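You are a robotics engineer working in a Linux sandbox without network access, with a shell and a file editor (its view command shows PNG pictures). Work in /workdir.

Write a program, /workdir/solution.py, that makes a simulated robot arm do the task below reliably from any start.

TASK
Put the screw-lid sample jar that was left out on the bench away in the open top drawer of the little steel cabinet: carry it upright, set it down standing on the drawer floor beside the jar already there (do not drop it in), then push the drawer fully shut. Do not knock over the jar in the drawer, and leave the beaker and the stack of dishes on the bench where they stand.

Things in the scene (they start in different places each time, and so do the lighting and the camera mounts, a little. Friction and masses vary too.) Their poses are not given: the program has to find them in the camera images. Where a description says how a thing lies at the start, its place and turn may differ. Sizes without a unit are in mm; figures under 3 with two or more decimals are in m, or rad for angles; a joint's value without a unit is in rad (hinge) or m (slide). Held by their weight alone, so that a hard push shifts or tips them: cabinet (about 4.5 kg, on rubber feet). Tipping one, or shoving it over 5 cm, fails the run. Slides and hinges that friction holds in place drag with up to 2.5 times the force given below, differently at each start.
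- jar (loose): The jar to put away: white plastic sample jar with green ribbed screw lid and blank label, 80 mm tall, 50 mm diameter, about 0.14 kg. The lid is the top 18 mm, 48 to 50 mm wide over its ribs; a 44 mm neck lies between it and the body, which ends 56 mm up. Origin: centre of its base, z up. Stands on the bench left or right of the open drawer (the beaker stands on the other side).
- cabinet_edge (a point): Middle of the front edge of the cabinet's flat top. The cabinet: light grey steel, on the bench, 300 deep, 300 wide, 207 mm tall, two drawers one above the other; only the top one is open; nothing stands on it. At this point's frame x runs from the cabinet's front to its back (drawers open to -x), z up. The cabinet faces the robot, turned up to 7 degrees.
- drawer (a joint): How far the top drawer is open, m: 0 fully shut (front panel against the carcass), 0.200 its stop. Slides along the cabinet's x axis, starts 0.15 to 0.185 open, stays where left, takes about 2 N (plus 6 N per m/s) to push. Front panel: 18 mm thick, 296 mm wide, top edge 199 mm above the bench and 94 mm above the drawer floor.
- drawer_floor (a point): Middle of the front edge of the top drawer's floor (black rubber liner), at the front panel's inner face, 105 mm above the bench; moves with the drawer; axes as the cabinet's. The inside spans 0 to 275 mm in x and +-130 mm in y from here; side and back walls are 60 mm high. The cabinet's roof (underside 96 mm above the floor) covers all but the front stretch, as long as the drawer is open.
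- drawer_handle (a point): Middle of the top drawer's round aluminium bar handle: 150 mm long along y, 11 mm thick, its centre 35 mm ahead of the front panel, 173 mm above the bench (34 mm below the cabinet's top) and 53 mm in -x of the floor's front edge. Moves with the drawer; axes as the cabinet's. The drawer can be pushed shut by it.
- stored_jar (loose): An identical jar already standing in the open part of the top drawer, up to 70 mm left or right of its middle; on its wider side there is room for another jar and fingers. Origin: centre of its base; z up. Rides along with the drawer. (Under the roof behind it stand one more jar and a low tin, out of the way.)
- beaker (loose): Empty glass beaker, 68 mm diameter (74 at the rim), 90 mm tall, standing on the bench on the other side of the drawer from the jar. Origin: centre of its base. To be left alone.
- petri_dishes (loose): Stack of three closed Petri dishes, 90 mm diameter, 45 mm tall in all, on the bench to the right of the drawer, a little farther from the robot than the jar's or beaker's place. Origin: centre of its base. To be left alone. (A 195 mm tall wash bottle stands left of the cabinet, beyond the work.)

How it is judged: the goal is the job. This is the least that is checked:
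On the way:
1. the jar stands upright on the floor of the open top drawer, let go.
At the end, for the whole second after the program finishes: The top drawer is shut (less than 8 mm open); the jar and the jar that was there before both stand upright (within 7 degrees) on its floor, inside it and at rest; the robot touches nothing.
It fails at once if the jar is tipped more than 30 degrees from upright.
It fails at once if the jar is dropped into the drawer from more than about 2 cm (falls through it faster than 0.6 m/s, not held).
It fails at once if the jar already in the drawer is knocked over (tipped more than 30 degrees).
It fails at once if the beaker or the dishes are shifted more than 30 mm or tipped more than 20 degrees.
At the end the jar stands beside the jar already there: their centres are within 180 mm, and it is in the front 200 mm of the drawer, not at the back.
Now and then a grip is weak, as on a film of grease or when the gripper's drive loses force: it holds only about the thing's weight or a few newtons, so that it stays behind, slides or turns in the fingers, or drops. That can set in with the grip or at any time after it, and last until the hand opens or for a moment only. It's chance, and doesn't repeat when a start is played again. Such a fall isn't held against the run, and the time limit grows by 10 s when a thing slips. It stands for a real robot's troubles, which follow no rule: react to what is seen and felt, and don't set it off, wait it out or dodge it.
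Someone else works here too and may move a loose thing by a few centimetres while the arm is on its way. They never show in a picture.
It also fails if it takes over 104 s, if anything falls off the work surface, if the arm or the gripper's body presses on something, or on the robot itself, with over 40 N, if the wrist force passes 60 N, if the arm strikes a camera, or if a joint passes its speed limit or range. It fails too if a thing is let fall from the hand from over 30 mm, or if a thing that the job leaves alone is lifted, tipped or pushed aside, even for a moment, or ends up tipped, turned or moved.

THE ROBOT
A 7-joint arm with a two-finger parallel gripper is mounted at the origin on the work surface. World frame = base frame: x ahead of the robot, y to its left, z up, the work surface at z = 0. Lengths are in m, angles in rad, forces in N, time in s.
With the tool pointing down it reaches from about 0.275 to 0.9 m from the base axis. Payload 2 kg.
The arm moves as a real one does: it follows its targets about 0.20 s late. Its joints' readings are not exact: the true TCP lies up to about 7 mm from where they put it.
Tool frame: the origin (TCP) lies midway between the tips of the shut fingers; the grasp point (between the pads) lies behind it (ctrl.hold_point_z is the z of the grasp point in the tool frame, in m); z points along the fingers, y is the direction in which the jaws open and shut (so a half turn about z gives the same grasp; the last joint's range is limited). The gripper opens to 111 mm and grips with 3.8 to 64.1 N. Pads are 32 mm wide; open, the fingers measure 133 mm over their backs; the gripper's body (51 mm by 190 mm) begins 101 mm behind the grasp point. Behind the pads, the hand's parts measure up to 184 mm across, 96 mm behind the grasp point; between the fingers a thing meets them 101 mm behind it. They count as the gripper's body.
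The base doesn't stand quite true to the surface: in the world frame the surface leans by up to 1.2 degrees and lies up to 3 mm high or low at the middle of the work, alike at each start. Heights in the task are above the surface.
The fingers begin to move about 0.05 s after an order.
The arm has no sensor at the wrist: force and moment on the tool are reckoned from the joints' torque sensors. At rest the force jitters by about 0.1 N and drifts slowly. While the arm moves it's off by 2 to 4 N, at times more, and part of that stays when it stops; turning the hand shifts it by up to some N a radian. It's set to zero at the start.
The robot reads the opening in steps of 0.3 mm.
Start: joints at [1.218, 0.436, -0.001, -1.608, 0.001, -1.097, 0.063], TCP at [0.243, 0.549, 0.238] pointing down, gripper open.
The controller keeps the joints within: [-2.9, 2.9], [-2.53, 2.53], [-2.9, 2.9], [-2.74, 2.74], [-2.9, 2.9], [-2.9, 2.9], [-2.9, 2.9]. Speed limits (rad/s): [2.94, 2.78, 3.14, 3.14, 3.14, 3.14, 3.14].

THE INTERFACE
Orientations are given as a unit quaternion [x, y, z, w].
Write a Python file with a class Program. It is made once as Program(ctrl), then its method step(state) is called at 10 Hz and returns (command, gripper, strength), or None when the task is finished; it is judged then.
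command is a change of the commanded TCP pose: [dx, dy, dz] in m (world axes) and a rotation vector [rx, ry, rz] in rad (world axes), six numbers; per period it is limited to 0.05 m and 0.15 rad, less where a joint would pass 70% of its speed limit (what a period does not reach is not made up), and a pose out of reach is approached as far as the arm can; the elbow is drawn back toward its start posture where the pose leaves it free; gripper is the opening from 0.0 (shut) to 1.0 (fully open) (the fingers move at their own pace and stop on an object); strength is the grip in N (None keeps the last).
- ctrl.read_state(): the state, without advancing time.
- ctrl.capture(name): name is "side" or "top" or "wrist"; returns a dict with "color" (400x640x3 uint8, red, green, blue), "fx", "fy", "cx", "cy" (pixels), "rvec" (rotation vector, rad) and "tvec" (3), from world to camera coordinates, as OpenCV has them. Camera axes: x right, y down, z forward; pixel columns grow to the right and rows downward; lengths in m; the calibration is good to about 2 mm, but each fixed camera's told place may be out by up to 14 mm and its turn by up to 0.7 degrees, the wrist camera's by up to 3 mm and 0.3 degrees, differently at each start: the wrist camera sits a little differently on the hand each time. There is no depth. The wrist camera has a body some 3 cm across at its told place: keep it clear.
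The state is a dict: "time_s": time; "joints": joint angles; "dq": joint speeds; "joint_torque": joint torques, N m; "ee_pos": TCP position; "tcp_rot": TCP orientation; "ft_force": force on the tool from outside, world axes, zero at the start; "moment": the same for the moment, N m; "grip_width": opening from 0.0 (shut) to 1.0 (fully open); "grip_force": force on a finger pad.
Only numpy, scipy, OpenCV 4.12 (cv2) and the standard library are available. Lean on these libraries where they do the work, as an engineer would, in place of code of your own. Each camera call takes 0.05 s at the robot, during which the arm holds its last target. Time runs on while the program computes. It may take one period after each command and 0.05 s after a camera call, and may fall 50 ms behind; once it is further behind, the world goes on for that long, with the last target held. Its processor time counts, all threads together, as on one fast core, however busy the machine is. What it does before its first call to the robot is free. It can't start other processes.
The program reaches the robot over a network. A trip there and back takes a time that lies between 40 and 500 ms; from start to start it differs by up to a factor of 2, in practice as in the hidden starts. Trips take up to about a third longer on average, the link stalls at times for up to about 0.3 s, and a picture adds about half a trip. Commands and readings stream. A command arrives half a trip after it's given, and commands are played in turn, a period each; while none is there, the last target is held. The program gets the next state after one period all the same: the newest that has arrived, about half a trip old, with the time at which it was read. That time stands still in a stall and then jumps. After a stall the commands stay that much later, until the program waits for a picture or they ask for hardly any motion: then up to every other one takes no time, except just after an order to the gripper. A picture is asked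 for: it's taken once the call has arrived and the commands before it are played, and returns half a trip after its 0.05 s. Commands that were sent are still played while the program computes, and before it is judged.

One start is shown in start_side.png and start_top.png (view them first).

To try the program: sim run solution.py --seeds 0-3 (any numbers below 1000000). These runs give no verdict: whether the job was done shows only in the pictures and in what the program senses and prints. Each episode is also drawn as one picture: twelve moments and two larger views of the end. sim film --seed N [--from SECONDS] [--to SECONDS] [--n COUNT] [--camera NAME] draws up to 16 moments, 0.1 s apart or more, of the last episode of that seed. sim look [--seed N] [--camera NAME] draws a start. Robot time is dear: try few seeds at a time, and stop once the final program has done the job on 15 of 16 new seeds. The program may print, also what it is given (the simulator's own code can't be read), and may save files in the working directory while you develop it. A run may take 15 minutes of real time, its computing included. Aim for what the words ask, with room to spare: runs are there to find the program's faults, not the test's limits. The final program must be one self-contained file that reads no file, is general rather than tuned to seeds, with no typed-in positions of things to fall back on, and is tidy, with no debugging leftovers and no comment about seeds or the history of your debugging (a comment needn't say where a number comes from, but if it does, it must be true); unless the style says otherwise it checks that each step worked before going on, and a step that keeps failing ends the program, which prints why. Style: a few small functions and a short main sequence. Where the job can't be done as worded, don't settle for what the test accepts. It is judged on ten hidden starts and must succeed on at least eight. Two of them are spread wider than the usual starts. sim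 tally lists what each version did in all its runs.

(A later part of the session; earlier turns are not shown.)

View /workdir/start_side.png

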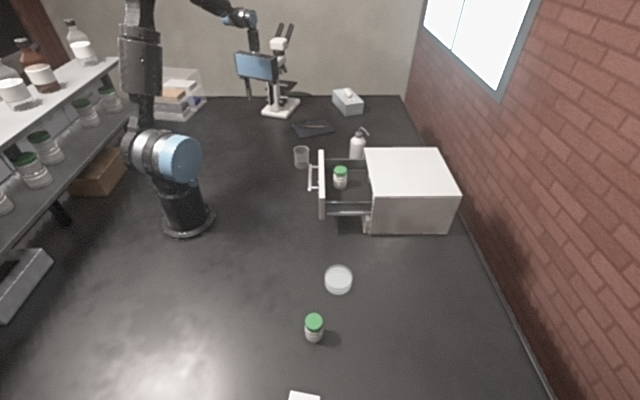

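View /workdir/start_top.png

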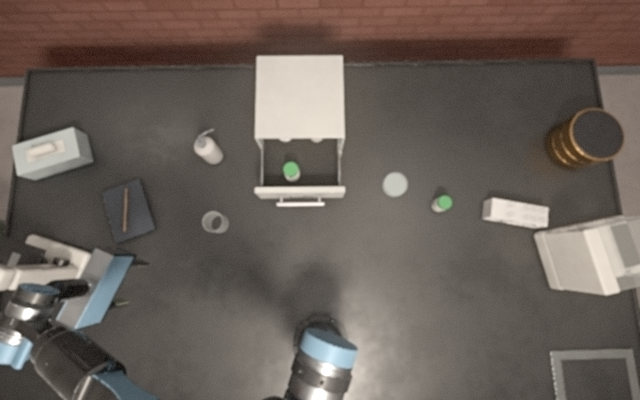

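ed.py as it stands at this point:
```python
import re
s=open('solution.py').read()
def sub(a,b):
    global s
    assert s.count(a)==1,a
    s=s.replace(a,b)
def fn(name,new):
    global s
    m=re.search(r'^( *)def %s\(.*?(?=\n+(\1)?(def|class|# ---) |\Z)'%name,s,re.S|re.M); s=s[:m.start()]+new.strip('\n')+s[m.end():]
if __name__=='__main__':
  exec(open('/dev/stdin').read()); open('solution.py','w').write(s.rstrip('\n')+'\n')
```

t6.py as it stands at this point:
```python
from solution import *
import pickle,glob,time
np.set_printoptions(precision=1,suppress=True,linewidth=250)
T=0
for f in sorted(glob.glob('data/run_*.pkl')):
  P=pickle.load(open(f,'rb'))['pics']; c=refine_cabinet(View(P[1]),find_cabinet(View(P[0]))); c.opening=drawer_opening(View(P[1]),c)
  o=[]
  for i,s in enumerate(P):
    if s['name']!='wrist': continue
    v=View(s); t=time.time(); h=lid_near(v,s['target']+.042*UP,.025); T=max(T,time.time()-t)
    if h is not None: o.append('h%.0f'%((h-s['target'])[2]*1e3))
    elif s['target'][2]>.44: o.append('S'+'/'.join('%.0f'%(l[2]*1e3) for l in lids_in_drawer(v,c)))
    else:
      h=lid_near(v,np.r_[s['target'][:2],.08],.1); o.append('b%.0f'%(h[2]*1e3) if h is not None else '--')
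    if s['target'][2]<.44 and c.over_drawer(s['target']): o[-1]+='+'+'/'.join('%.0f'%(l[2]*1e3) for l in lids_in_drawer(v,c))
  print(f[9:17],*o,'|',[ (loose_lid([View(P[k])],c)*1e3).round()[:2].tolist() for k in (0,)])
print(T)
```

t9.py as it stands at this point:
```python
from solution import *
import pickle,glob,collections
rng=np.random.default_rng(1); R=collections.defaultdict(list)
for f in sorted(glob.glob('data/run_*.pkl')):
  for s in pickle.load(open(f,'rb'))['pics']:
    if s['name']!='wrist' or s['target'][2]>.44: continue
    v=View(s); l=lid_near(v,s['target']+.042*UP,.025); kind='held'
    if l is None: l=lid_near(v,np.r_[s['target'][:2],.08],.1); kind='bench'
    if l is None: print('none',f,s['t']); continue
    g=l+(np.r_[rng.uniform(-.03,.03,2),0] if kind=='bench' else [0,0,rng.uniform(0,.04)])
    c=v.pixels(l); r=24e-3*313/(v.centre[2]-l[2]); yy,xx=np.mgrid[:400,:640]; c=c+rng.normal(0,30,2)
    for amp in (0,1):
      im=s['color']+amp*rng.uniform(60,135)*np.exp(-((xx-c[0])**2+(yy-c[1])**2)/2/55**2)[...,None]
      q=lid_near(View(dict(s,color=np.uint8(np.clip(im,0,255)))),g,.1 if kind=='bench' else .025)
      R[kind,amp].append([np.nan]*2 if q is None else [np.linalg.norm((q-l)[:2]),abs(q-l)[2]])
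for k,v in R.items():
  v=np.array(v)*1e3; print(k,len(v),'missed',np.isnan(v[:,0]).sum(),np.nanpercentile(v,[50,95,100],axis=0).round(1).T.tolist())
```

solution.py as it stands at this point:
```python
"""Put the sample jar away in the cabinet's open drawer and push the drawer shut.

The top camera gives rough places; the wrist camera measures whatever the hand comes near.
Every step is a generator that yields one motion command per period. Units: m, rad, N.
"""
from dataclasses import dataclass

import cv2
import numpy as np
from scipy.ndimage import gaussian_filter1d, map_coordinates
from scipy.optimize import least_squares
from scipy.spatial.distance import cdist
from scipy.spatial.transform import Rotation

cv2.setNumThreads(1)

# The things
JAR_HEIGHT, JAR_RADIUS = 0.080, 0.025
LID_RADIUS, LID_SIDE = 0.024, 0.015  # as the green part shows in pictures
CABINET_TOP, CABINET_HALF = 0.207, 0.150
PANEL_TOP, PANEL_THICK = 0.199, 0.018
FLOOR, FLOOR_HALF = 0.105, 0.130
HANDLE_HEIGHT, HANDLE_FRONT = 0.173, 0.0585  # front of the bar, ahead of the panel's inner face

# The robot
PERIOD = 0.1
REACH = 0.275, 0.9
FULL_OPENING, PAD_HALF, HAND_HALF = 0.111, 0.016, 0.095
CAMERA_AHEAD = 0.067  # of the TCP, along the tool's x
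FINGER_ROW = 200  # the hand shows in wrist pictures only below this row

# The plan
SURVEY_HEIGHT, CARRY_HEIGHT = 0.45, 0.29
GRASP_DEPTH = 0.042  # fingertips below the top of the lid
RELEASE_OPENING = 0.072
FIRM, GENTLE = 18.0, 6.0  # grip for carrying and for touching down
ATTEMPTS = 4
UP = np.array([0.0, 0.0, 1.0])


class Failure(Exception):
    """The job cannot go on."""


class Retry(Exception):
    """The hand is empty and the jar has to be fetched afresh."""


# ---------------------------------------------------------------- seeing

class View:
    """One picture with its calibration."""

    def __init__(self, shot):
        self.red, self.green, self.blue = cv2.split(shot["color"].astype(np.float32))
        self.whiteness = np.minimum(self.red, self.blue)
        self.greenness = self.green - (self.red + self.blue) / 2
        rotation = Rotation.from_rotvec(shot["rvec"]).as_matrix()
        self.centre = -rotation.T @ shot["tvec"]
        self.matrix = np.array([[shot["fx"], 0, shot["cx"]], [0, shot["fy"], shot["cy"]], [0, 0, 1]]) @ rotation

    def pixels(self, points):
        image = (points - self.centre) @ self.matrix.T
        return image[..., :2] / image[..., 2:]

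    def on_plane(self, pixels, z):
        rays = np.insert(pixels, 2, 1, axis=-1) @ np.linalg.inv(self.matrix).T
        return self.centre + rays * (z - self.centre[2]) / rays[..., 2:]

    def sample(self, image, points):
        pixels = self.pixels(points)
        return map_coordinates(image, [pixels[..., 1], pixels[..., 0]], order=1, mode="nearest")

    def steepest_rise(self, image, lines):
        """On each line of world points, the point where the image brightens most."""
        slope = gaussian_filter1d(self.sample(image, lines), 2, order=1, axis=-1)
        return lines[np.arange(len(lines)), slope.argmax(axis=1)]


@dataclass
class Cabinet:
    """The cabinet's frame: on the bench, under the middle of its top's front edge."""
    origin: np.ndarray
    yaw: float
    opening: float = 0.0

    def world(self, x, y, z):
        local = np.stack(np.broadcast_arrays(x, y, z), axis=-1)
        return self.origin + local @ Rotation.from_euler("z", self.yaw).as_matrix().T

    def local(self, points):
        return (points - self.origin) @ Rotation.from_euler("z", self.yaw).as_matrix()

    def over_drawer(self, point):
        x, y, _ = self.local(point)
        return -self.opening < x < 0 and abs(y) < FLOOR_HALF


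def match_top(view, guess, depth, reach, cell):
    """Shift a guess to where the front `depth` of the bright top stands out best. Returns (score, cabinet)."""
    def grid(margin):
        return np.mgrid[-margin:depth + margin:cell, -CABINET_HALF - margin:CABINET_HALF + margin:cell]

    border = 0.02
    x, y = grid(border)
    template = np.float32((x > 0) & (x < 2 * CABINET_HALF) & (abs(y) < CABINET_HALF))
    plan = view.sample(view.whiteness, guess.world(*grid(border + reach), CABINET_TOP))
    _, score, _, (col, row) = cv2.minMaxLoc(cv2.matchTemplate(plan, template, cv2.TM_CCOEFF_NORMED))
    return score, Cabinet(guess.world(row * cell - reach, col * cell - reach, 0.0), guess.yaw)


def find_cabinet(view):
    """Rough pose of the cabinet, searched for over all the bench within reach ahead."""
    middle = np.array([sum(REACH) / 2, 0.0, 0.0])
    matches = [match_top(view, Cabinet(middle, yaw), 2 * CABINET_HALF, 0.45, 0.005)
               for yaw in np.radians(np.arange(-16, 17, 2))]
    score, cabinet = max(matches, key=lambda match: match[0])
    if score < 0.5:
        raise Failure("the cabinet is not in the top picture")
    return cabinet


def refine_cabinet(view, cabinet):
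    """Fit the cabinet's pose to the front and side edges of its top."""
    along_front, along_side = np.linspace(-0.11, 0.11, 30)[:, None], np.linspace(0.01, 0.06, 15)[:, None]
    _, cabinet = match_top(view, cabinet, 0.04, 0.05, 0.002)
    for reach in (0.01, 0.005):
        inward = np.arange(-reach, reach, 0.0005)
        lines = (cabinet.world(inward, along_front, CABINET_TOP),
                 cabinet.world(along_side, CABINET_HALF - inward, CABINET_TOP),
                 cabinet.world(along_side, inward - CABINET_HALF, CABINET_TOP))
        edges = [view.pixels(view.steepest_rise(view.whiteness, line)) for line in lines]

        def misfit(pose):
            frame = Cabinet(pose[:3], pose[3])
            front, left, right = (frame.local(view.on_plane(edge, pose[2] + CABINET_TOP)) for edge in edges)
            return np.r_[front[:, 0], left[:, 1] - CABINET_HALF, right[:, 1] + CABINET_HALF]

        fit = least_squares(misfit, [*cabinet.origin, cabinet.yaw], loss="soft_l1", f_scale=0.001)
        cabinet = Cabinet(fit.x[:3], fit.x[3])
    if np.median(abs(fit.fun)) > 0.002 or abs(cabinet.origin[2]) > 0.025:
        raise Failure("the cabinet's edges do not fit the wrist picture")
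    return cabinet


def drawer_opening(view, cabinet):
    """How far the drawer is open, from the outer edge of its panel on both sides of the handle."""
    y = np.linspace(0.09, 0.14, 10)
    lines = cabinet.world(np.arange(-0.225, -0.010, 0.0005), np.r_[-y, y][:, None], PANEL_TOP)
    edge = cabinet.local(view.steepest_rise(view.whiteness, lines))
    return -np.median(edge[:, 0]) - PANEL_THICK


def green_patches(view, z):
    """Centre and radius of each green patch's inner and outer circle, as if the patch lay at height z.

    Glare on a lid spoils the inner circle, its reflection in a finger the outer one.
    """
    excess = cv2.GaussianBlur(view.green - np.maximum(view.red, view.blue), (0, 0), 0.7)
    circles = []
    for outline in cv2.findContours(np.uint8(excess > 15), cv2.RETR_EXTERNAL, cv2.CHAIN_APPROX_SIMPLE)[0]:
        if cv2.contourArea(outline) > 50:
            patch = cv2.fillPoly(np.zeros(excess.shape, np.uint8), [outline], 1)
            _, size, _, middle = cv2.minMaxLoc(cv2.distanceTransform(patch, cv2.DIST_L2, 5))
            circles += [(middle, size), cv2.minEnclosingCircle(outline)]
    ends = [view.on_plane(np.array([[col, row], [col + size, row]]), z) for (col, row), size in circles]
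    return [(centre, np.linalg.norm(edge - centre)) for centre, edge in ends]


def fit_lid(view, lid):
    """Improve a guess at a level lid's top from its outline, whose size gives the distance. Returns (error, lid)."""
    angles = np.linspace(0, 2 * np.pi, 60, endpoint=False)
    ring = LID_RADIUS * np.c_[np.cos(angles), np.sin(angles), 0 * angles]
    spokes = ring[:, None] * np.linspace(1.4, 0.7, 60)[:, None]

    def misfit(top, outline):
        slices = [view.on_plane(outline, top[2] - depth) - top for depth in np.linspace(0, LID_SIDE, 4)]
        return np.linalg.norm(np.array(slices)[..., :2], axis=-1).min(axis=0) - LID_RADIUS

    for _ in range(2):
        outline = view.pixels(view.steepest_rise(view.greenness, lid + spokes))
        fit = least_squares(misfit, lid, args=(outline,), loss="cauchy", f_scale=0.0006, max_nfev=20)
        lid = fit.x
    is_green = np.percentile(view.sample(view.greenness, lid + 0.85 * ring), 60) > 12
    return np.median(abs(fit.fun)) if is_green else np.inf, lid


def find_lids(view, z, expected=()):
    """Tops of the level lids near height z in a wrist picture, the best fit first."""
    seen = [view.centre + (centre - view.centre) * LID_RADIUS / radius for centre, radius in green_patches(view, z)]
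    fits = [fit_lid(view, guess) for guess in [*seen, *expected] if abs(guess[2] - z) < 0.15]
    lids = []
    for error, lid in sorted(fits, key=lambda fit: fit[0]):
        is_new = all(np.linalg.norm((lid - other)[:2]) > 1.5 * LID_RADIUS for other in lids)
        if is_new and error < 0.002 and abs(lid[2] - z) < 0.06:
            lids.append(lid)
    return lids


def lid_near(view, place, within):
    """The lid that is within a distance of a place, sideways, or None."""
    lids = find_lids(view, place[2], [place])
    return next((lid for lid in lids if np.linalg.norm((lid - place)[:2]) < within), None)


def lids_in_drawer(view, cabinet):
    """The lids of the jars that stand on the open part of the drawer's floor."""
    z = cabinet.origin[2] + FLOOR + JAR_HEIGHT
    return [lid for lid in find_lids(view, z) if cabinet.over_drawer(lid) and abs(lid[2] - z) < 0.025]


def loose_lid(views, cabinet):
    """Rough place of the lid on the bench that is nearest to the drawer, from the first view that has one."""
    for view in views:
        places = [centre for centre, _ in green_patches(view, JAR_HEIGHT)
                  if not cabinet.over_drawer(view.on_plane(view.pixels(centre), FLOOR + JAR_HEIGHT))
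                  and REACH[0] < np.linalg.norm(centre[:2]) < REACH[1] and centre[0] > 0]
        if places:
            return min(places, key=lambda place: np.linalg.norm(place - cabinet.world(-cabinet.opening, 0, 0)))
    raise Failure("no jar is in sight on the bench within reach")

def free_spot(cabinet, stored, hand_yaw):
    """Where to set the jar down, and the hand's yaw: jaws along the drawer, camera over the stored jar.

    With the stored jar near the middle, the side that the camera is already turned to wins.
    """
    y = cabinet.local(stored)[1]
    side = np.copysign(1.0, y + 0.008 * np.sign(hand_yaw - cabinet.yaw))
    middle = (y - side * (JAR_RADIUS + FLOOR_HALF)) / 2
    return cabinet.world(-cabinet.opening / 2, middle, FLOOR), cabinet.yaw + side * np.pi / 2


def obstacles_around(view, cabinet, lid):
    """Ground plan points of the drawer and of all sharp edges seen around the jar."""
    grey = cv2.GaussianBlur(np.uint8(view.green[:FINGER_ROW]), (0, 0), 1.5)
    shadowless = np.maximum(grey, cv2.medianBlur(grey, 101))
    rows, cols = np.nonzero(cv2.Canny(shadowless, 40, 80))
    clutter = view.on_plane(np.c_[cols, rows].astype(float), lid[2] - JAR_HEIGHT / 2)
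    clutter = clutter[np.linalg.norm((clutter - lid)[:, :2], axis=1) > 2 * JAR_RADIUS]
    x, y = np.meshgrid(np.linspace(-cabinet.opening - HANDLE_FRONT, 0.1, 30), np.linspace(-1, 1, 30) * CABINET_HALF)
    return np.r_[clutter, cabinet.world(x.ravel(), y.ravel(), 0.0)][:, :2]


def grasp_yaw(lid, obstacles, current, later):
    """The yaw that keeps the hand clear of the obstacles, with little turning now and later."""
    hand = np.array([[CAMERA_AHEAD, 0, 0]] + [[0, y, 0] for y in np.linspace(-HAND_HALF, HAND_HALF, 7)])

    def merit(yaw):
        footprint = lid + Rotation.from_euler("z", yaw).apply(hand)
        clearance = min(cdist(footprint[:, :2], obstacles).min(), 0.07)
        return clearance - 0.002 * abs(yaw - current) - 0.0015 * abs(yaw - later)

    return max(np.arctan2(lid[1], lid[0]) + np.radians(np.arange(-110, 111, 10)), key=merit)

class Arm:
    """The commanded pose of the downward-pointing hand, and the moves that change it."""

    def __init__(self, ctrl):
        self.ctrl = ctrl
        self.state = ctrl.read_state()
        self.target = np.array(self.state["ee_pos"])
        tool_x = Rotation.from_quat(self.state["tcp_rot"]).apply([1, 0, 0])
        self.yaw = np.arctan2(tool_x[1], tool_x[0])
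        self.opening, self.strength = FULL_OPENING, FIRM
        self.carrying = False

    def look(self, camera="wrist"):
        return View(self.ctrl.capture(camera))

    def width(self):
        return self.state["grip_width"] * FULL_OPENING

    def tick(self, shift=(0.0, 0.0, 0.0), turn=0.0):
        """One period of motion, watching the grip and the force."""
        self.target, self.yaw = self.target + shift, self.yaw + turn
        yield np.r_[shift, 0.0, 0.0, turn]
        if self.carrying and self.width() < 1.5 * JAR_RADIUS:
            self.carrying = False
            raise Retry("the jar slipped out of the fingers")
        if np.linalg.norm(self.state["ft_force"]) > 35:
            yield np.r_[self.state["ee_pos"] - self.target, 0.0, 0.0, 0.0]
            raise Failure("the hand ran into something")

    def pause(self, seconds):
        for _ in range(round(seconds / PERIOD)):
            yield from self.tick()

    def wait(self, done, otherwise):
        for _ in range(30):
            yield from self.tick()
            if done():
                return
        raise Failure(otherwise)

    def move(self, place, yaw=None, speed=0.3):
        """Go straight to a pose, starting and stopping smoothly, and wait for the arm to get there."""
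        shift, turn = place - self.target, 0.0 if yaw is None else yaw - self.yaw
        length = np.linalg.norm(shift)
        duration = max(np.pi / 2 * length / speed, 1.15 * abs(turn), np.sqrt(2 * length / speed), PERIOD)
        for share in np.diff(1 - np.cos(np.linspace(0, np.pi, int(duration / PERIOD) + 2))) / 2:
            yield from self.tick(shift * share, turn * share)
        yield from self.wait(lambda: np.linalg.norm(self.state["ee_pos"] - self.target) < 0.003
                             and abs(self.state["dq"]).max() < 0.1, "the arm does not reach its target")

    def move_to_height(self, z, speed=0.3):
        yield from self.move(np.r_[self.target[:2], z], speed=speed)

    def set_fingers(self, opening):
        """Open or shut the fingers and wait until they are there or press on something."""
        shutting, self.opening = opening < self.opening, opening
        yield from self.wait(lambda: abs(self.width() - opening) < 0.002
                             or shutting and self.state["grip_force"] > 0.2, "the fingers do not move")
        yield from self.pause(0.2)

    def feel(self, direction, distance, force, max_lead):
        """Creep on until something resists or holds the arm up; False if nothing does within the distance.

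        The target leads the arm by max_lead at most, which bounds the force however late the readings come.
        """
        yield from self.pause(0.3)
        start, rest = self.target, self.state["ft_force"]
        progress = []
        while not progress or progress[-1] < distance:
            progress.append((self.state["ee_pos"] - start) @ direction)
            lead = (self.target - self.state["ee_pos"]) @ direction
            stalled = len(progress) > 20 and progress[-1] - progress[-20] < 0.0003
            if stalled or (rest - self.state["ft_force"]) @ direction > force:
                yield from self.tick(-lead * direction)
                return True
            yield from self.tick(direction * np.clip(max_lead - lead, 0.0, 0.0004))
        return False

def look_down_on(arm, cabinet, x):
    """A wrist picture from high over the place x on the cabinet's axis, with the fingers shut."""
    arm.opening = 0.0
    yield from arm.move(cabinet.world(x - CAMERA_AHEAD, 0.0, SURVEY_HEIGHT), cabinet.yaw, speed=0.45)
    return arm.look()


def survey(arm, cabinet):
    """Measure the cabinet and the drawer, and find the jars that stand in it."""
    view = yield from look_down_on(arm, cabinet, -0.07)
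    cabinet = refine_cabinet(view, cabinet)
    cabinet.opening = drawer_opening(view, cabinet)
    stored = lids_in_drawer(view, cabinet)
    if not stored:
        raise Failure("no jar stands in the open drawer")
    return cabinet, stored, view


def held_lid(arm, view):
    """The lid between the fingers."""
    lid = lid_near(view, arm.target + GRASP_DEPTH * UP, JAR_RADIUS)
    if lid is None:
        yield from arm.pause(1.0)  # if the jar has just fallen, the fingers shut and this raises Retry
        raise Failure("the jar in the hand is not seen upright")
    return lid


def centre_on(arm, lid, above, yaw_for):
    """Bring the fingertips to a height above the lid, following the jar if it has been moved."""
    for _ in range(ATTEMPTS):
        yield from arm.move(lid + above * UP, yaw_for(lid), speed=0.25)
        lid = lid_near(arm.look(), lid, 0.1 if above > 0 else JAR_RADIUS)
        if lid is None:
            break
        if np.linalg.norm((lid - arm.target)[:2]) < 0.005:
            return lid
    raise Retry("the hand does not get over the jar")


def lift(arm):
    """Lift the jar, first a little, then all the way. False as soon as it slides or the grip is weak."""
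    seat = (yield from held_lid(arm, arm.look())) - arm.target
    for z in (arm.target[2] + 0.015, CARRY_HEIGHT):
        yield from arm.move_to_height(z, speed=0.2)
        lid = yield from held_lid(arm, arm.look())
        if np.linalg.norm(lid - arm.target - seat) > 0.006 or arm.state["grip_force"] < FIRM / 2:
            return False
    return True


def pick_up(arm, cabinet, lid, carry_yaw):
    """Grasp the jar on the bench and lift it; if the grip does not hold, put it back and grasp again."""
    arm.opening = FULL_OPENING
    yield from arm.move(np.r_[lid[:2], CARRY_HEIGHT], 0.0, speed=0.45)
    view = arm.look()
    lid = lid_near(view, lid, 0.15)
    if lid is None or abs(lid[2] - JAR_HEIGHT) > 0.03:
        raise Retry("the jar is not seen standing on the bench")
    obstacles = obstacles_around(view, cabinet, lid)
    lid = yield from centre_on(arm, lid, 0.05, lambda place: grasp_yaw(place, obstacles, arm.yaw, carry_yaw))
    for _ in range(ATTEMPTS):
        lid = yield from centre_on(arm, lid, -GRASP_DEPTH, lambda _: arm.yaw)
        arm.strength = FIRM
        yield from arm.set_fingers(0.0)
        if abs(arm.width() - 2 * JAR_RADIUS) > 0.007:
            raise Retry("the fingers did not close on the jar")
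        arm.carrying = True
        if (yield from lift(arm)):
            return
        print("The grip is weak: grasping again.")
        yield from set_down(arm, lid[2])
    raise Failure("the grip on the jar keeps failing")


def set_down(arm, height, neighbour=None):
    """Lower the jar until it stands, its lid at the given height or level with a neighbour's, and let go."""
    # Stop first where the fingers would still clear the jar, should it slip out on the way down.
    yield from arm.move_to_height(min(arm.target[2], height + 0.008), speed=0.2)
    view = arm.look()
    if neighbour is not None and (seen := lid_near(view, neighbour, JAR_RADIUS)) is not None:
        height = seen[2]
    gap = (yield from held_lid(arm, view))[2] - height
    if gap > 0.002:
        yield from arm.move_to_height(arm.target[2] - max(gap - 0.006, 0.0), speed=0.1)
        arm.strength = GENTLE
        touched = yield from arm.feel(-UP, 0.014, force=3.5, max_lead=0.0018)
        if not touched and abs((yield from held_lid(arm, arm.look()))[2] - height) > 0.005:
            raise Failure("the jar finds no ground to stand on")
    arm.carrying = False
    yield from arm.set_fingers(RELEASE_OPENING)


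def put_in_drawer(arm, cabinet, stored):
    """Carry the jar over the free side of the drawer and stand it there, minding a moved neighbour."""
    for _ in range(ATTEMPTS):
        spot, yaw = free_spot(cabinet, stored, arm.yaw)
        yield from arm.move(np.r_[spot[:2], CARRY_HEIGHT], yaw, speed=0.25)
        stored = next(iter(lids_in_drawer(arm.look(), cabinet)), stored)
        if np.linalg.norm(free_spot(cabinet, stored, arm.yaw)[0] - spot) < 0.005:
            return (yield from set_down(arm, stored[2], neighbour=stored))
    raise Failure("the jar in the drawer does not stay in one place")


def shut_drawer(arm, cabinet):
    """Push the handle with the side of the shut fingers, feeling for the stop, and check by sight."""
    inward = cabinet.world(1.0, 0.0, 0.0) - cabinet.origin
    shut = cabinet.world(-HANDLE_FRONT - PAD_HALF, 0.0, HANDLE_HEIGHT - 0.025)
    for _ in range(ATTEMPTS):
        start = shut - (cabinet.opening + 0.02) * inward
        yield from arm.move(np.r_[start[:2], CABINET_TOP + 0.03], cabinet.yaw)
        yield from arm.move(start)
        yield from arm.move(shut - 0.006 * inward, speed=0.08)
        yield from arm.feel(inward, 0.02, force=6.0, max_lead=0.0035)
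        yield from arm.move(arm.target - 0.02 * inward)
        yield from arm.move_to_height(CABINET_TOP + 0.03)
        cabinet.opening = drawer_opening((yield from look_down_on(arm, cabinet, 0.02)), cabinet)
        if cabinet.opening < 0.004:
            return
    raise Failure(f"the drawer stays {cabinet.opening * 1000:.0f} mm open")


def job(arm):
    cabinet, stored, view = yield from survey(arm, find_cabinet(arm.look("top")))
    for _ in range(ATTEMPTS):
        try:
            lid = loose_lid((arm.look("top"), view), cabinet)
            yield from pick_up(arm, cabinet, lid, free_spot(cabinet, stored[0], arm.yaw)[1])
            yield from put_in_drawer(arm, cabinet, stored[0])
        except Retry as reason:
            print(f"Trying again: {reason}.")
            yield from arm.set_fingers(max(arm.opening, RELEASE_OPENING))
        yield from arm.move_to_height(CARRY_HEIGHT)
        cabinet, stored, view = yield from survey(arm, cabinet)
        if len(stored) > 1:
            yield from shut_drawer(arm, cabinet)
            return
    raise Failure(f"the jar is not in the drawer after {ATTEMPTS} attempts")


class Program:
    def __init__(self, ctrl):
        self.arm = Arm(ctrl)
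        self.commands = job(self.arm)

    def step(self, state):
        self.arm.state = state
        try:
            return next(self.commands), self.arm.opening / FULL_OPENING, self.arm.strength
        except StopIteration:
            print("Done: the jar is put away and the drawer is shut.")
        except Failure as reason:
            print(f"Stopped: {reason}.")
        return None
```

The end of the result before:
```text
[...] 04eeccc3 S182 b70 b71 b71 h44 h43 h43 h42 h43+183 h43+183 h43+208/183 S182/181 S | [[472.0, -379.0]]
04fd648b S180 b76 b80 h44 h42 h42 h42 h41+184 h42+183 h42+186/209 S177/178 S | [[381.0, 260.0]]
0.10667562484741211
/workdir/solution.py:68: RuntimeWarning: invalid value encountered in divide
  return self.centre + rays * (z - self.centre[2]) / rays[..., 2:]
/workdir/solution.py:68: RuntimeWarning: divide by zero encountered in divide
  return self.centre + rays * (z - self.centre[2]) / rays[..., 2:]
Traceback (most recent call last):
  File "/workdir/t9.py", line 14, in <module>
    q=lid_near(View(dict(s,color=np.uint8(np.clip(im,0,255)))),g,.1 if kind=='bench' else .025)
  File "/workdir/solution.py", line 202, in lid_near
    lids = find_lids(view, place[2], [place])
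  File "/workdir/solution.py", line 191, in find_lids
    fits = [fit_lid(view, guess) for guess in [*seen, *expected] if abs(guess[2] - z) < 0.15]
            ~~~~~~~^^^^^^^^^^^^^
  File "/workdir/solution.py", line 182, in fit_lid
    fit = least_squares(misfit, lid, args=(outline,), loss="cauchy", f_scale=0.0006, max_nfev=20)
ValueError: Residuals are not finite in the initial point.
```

```bash
cd /workdir; python3 ed.py <<'E'
sub('''        fit = least_squares(misfit, lid, args=(outline,), loss="cauchy", f_scale=0.0006, max_nfev=20)
''','''        leeway = 0.3 * (view.centre[2] - lid[2])
        fit = least_squares(misfit, lid, args=(outline,), bounds=(lid - leeway, lid + leeway),
                            loss="cauchy", f_scale=0.0006, ftol=1e-4, max_nfev=20)
''')
sub('''[centre for centre, _ in green_patches(view, JAR_HEIGHT)
                  if not''','''[centre for centre, radius in green_patches(view, JAR_HEIGHT) if radius > LID_RADIUS / 2
                  and not''')
E
python3 t6.py; python3 t9.py
```

```text
04594951 S184 b76 b78 h45 h43 h44 h43 h43+182 h43+182 h44+183/209 S184/180 S | [[381.0, 476.0]]
047fbe94 S179 b66 b69 h42 h41 h41 h41 h40+181 h41+181 h40+180/205 S176/179 S | [[453.0, -414.0]]
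0480c279 S183 b71 b72 h45 h44 h44 h44 h43+181 h44+183 S181/175 S | [[496.0, -269.0]]
04918f8a S183 b68 b72 b72 h45 h45 h44 h43 h42+183 h43+182 S181/181 S | [[378.0, -328.0]]
0496eeb8 S181 b71 b73 b74 h43 h41 h41 h42 h42+181 h42+183 h42+209/185 S181/185 S | [[537.0, -322.0]]
04a43c95 S181 b77 b82 h37 h36 h36 h35 h35+183 h35+184 h34+203/184 S176/183 | [[512.0, 342.0]]
04a773a8 S180 b74 b80 h44 h42 h42 h41 h40+182 h41+181 h42+183/209 S181/180 S | [[411.0, 293.0]]
04a9f424 S182 b72 b73 h43 h41 h40 h40 h40+185 h40+185 S182/182 S | [[387.0, -326.0]]
04aea3a3 S173 b65 b69 b69 h44 h44 h44 h44 h42+180 h42+180 h44+181/207 S181/177 S | [[369.0, -422.0]]
04bb6e6b S181 b69 b75 S182 b68 b75 S182 b69 b75 S182 b70 b75 S183 | [[466.0, -511.0]]
04becc7f S186 b80 b83 b81 h43 h42 h42 h41 h42+185 h43+184 h42+185 h43+185 | [[390.0, 315.0]]
04bfdfcf S178 b65 b73 b73 h43 h41 h41 h41 h41+181 h41+181 h41+182/207 S182/177 S | [[485.0, -292.0]]
04c956ff S183 b82 b81 h44 h43 h43 h43 h41+183 h42+184 S186/182 S | [[396.0, 428.0]]
04cc8ed9 S178 b74 b77 h46 h44 h44 h43 h43+179 h44+179 h44+205/180 S176/181 S | [[477.0, 478.0]]
04cdf125 S184 b79 b82 h43 h43 h43 h42 h42+188 h42+187 h43+186 S183/185 S | [[524.0, 325.0]]
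04ce2960 S186 b83 b80 h44 h43 h43 h43 h42+186 h42+186 h43+184/211 h54+184/184 S187/186 S | [[501.0, 313.0]]
04cf889f S179 b69 b71 b70 h44 h43 h43 h43 h43+183 h44+185 h53+185/185 S180/184 S | [[414.0, -459.0]]
04dbcc05 S179 b73 b80 h43 h42 h42 h41 h42+182 h43+183 S178/184 S | [[547.0, 372.0]]
04ddee18 S183 b82 b78 h44 h43 h29 h29 h29 S184 b82 b79 h45 h42 h28 h28 h28 S187 b82 b80 h44 h42 h42 h41 h43+184 h43+184 h44+210/184 S189/185 S | [[404.0, 338.0]]
04e928ee S187 b78 b83 h43 h41 h41 h39 h41+186 h41+186 h41+186/211 S187/192 S | [[568.0, 327.0]]
04eeccc3 S182 b71 b71 b71 h44 h43 h43 h42 h43+183 h43+183 h43+208/183 S182/181 S | [[472.0, -379.0]]
04fd648b S180 b76 b80 h44 h42 h42 h42 h41+184 h42+183 h42+186/209 S177/178 S | [[381.0, 260.0]]
0.08512210845947266
('bench', 0) 61 missed 0 [[0.0, 0.2, 1.0], [0.0, 0.6, 1.6]]
('bench', 1) 61 missed 15 [[1.1, 3.0, 3.3], [6.8, 19.1, 20.7]]
('held', 0) 154 missed 0 [[0.0, 0.1, 0.2], [0.0, 0.2, 0.5]]
('held', 1) 154 missed 2 [[0.1, 0.7, 1.3], [0.2, 3.0, 4.7]]
```

```bash
cd /workdir; python3 ed.py <<'E'
sub("np.percentile(view.sample(view.greenness, lid + 0.85 * ring), 60) > 12","np.percentile(view.sample(view.greenness, lid + spokes).max(axis=1), 60) > 18")
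sub("def pick_up(arm, cabinet, lid, carry_yaw):","def pick_up(arm, cabinet, lid, look_yaw, carry_yaw):")
sub("CARRY_HEIGHT], 0.0, speed=0.45)","CARRY_HEIGHT], look_yaw, speed=0.45)")
sub('''    for _ in range(ATTEMPTS):
        try:''','''    for look_yaw in LOOK_YAWS:
        try:''')
sub("pick_up(arm, cabinet, lid, free","pick_up(arm, cabinet, lid, look_yaw, free")
sub("after {ATTEMPTS} attempts","after {len(LOOK_YAWS)} attempts")
sub("ATTEMPTS = 4\n","ATTEMPTS = 4\nLOOK_YAWS = 0.0, 0.9, -0.9  # each try at the jar looks from another side, in case glare hides its lid\n")
E
python3 t9.py
cat solution.py tail.py > dev.py; sim run dev.py --seeds 16,18 2>&1| grep -v drawn | grep -v refine_
cat > inj.py <<'E'

# ---- injected faults: 1st grip reads weak at the top of the lift; jar is let go 10 mm over the bench on the 2nd
_P2=Program
class Program(_P2):
    n=0; was=False; k=0
    def step(self,st):
        a=self.arm
        if a.carrying and not self.was: self.n+=1
        self.was=a.carrying
        if self.n==1 and a.carrying and a.target[2]>.2: st=dict(st,grip_force=4.0)
        if self.n==2 and a.carrying and a.target[2]>.06: st=dict(st,grip_width=0.1)
        return super().step(st)
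E
cat solution.py tail.py inj.py > dev_inj.py; sim run dev_inj.py --seeds 22 2>&1| grep -v refine_
```

```text
('bench', 0) 61 missed 0 [[0.0, 0.2, 1.0], [0.0, 0.6, 1.6]]
('bench', 1) 61 missed 3 [[1.4, 3.4, 6.4], [7.5, 27.0, 53.0]]
('held', 0) 154 missed 0 [[0.0, 0.1, 0.2], [0.0, 0.2, 0.5]]
('held', 1) 154 missed 0 [[0.1, 0.8, 1.3], [0.2, 2.9, 4.7]]
seed 16: ran (56.49 s, 0.05 s of it while the program computed)
  peaks (forces smoothed over 0.04 s; joint_speed as a share of its limit): {'wrist_N': 16.2, 'joint_speed': 0.43}; upsets: ['jar was moved 20 mm at 8.8 s']
  printed:
      3.9 drawer_opening 0.1708
      3.9 lids_in_drawer [-0.0908  0.0262  0.1775]
      7.4 grasp_yaw (np.float64(1.11), array([ 0.4725, -0.4951,  0.0693]))
     10.0 grasp_yaw (np.float64(1.13), array([ 0.4929, -0.5018,  0.0743]))
     15.0 held [-0.9  0.7 41.8] 0.0754 F 18.0
     16.4 held [-0.9  0.8 42.2] 0.0908 F 18.0
     19.3 held [-1.2  0.7 40.5] 0.3305 F 18.0
     23.3 lids_in_drawer [-0.0897  0.023   0.1832]
     25.4 held [-1.4 -2.5 36.5] 0.2292 F 18.0
     32.4 feel True 8.9 mm 5.1 s
     37.4 drawer_opening 0.1707
     37.4 lids_in_drawer [-0.0906  0.0258  0.1798 -0.0879 -0.0625  0.1794]
     49.7 feel True 9.7 mm 4.0 s
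     53.5 drawer_opening -0.001
    Done: the jar is put away and the drawer is shut.
    /workdir/data/run_04bb6e6b.pkl
seed 18: ran (56.48 s)
  peaks (forces smoothed over 0.04 s; joint_speed as a share of its limit): {'wrist_N': 14.57, 'joint_speed': 0.45}; upsets: ['jar was moved 35 mm at 9.1 s']
  printed:
      3.7 drawer_opening 0.1828
      3.7 lids_in_drawer [-0.0567 -0.0002  0.1833]
      6.8 grasp_yaw (np.float64(2.09), array([0.3749, 0.3092, 0.0808]))
     10.4 grasp_yaw (np.float64(1.89), array([0.4085, 0.3239, 0.0816]))
     15.7 held [-0.1 -0.5 41.6] 0.0812 F 18.0
     17.2 held [-0.2 -0.3 42.1] 0.0968 F 18.0
     20.1 held [-0.2 -0.5 41.2] 0.3312 F 18.0
     23.5 lids_in_drawer [-0.0554 -0.0018  0.1824]
     25.6 held [-0.3  0.4 42.2] 0.235 F 18.0
     31.9 feel True 7.1 mm 4.4 s
     37.0 drawer_opening 0.183
     37.0 lids_in_drawer [-0.057   0.      0.1854 -0.0937 -0.077   0.178 ]
     49.4 feel True 9.4 mm 4.0 s
     53.4 drawer_opening -0.0003
    Done: the jar is put away and the drawer is shut.
    /workdir/data/run_04becc7f.pkl
2 run
seed 22: ran (83.19 s, 0.05 s of it while the program computed)
  peaks (forces smoothed over 0.04 s; joint_speed as a share of its limit): {'wrist_N': 13.98, 'joint_speed': 0.45}
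  printed:
      4.0 drawer_opening 0.165
      4.0 lids_in_drawer [-0.1118  0.0557  0.1794]
      7.6 grasp_yaw (np.float64(0.77), array([ 0.4887, -0.5073,  0.0661]))
     13.1 held [-1.  -0.5 39.7] 0.0695 F 18.0
     14.5 held [-0.9 -0.4 40. ] 0.0848 F 18.0
     17.5 held [-0.9 -0.2 39.4] 0.3294 F 4.0
    The grip is weak: grasping again.
     20.3 held [-0.9 -0.7 40.3] 0.1187 F 18.0
     25.8 feel True 6.0 mm 3.6 s
     28.1 held [-0.5  0.2 41.3] 0.0697 F 18.0
     29.4 held [-0.7 -0.1 41.3] 0.0847 F 18.0
    Trying again: the jar slipped out of the fingers.
     35.2 drawer_opening 0.1652
     35.2 lids_in_drawer [-0.1117  0.0552  0.1797]
     38.6 grasp_yaw (np.float64(0.94), array([ 0.4974, -0.5147,  0.0714]))
     44.1 held [-1.  -0.4 40.6] 0.0701 F 18.0
     45.4 held [-0.8 -0.3 40.9] 0.0854 F 18.0
     48.6 held [-0.9 -0.4 39.8] 0.3298 F 18.0
     52.5 lids_in_drawer [-0.1119  0.0535  0.184 ]
     54.6 held [-0.1 -1.7 39.3] 0.2301 F 18.0
     60.7 feel True 7.3 mm 4.2 s
     65.6 drawer_opening 0.1647
     65.6 lids_in_drawer [-0.0832 -0.0495  0.1805 -0.1117  0.0554  0.18  ]
     76.5 feel True 7.5 mm 3.3 s
     80.3 drawer_opening -0.0008
    Done: the jar is put away and the drawer is shut.
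    /workdir/data/run_04b54970.pkl
seed 22 drawn, picture: /workdir/pics/film_30_22.png
1 run
```

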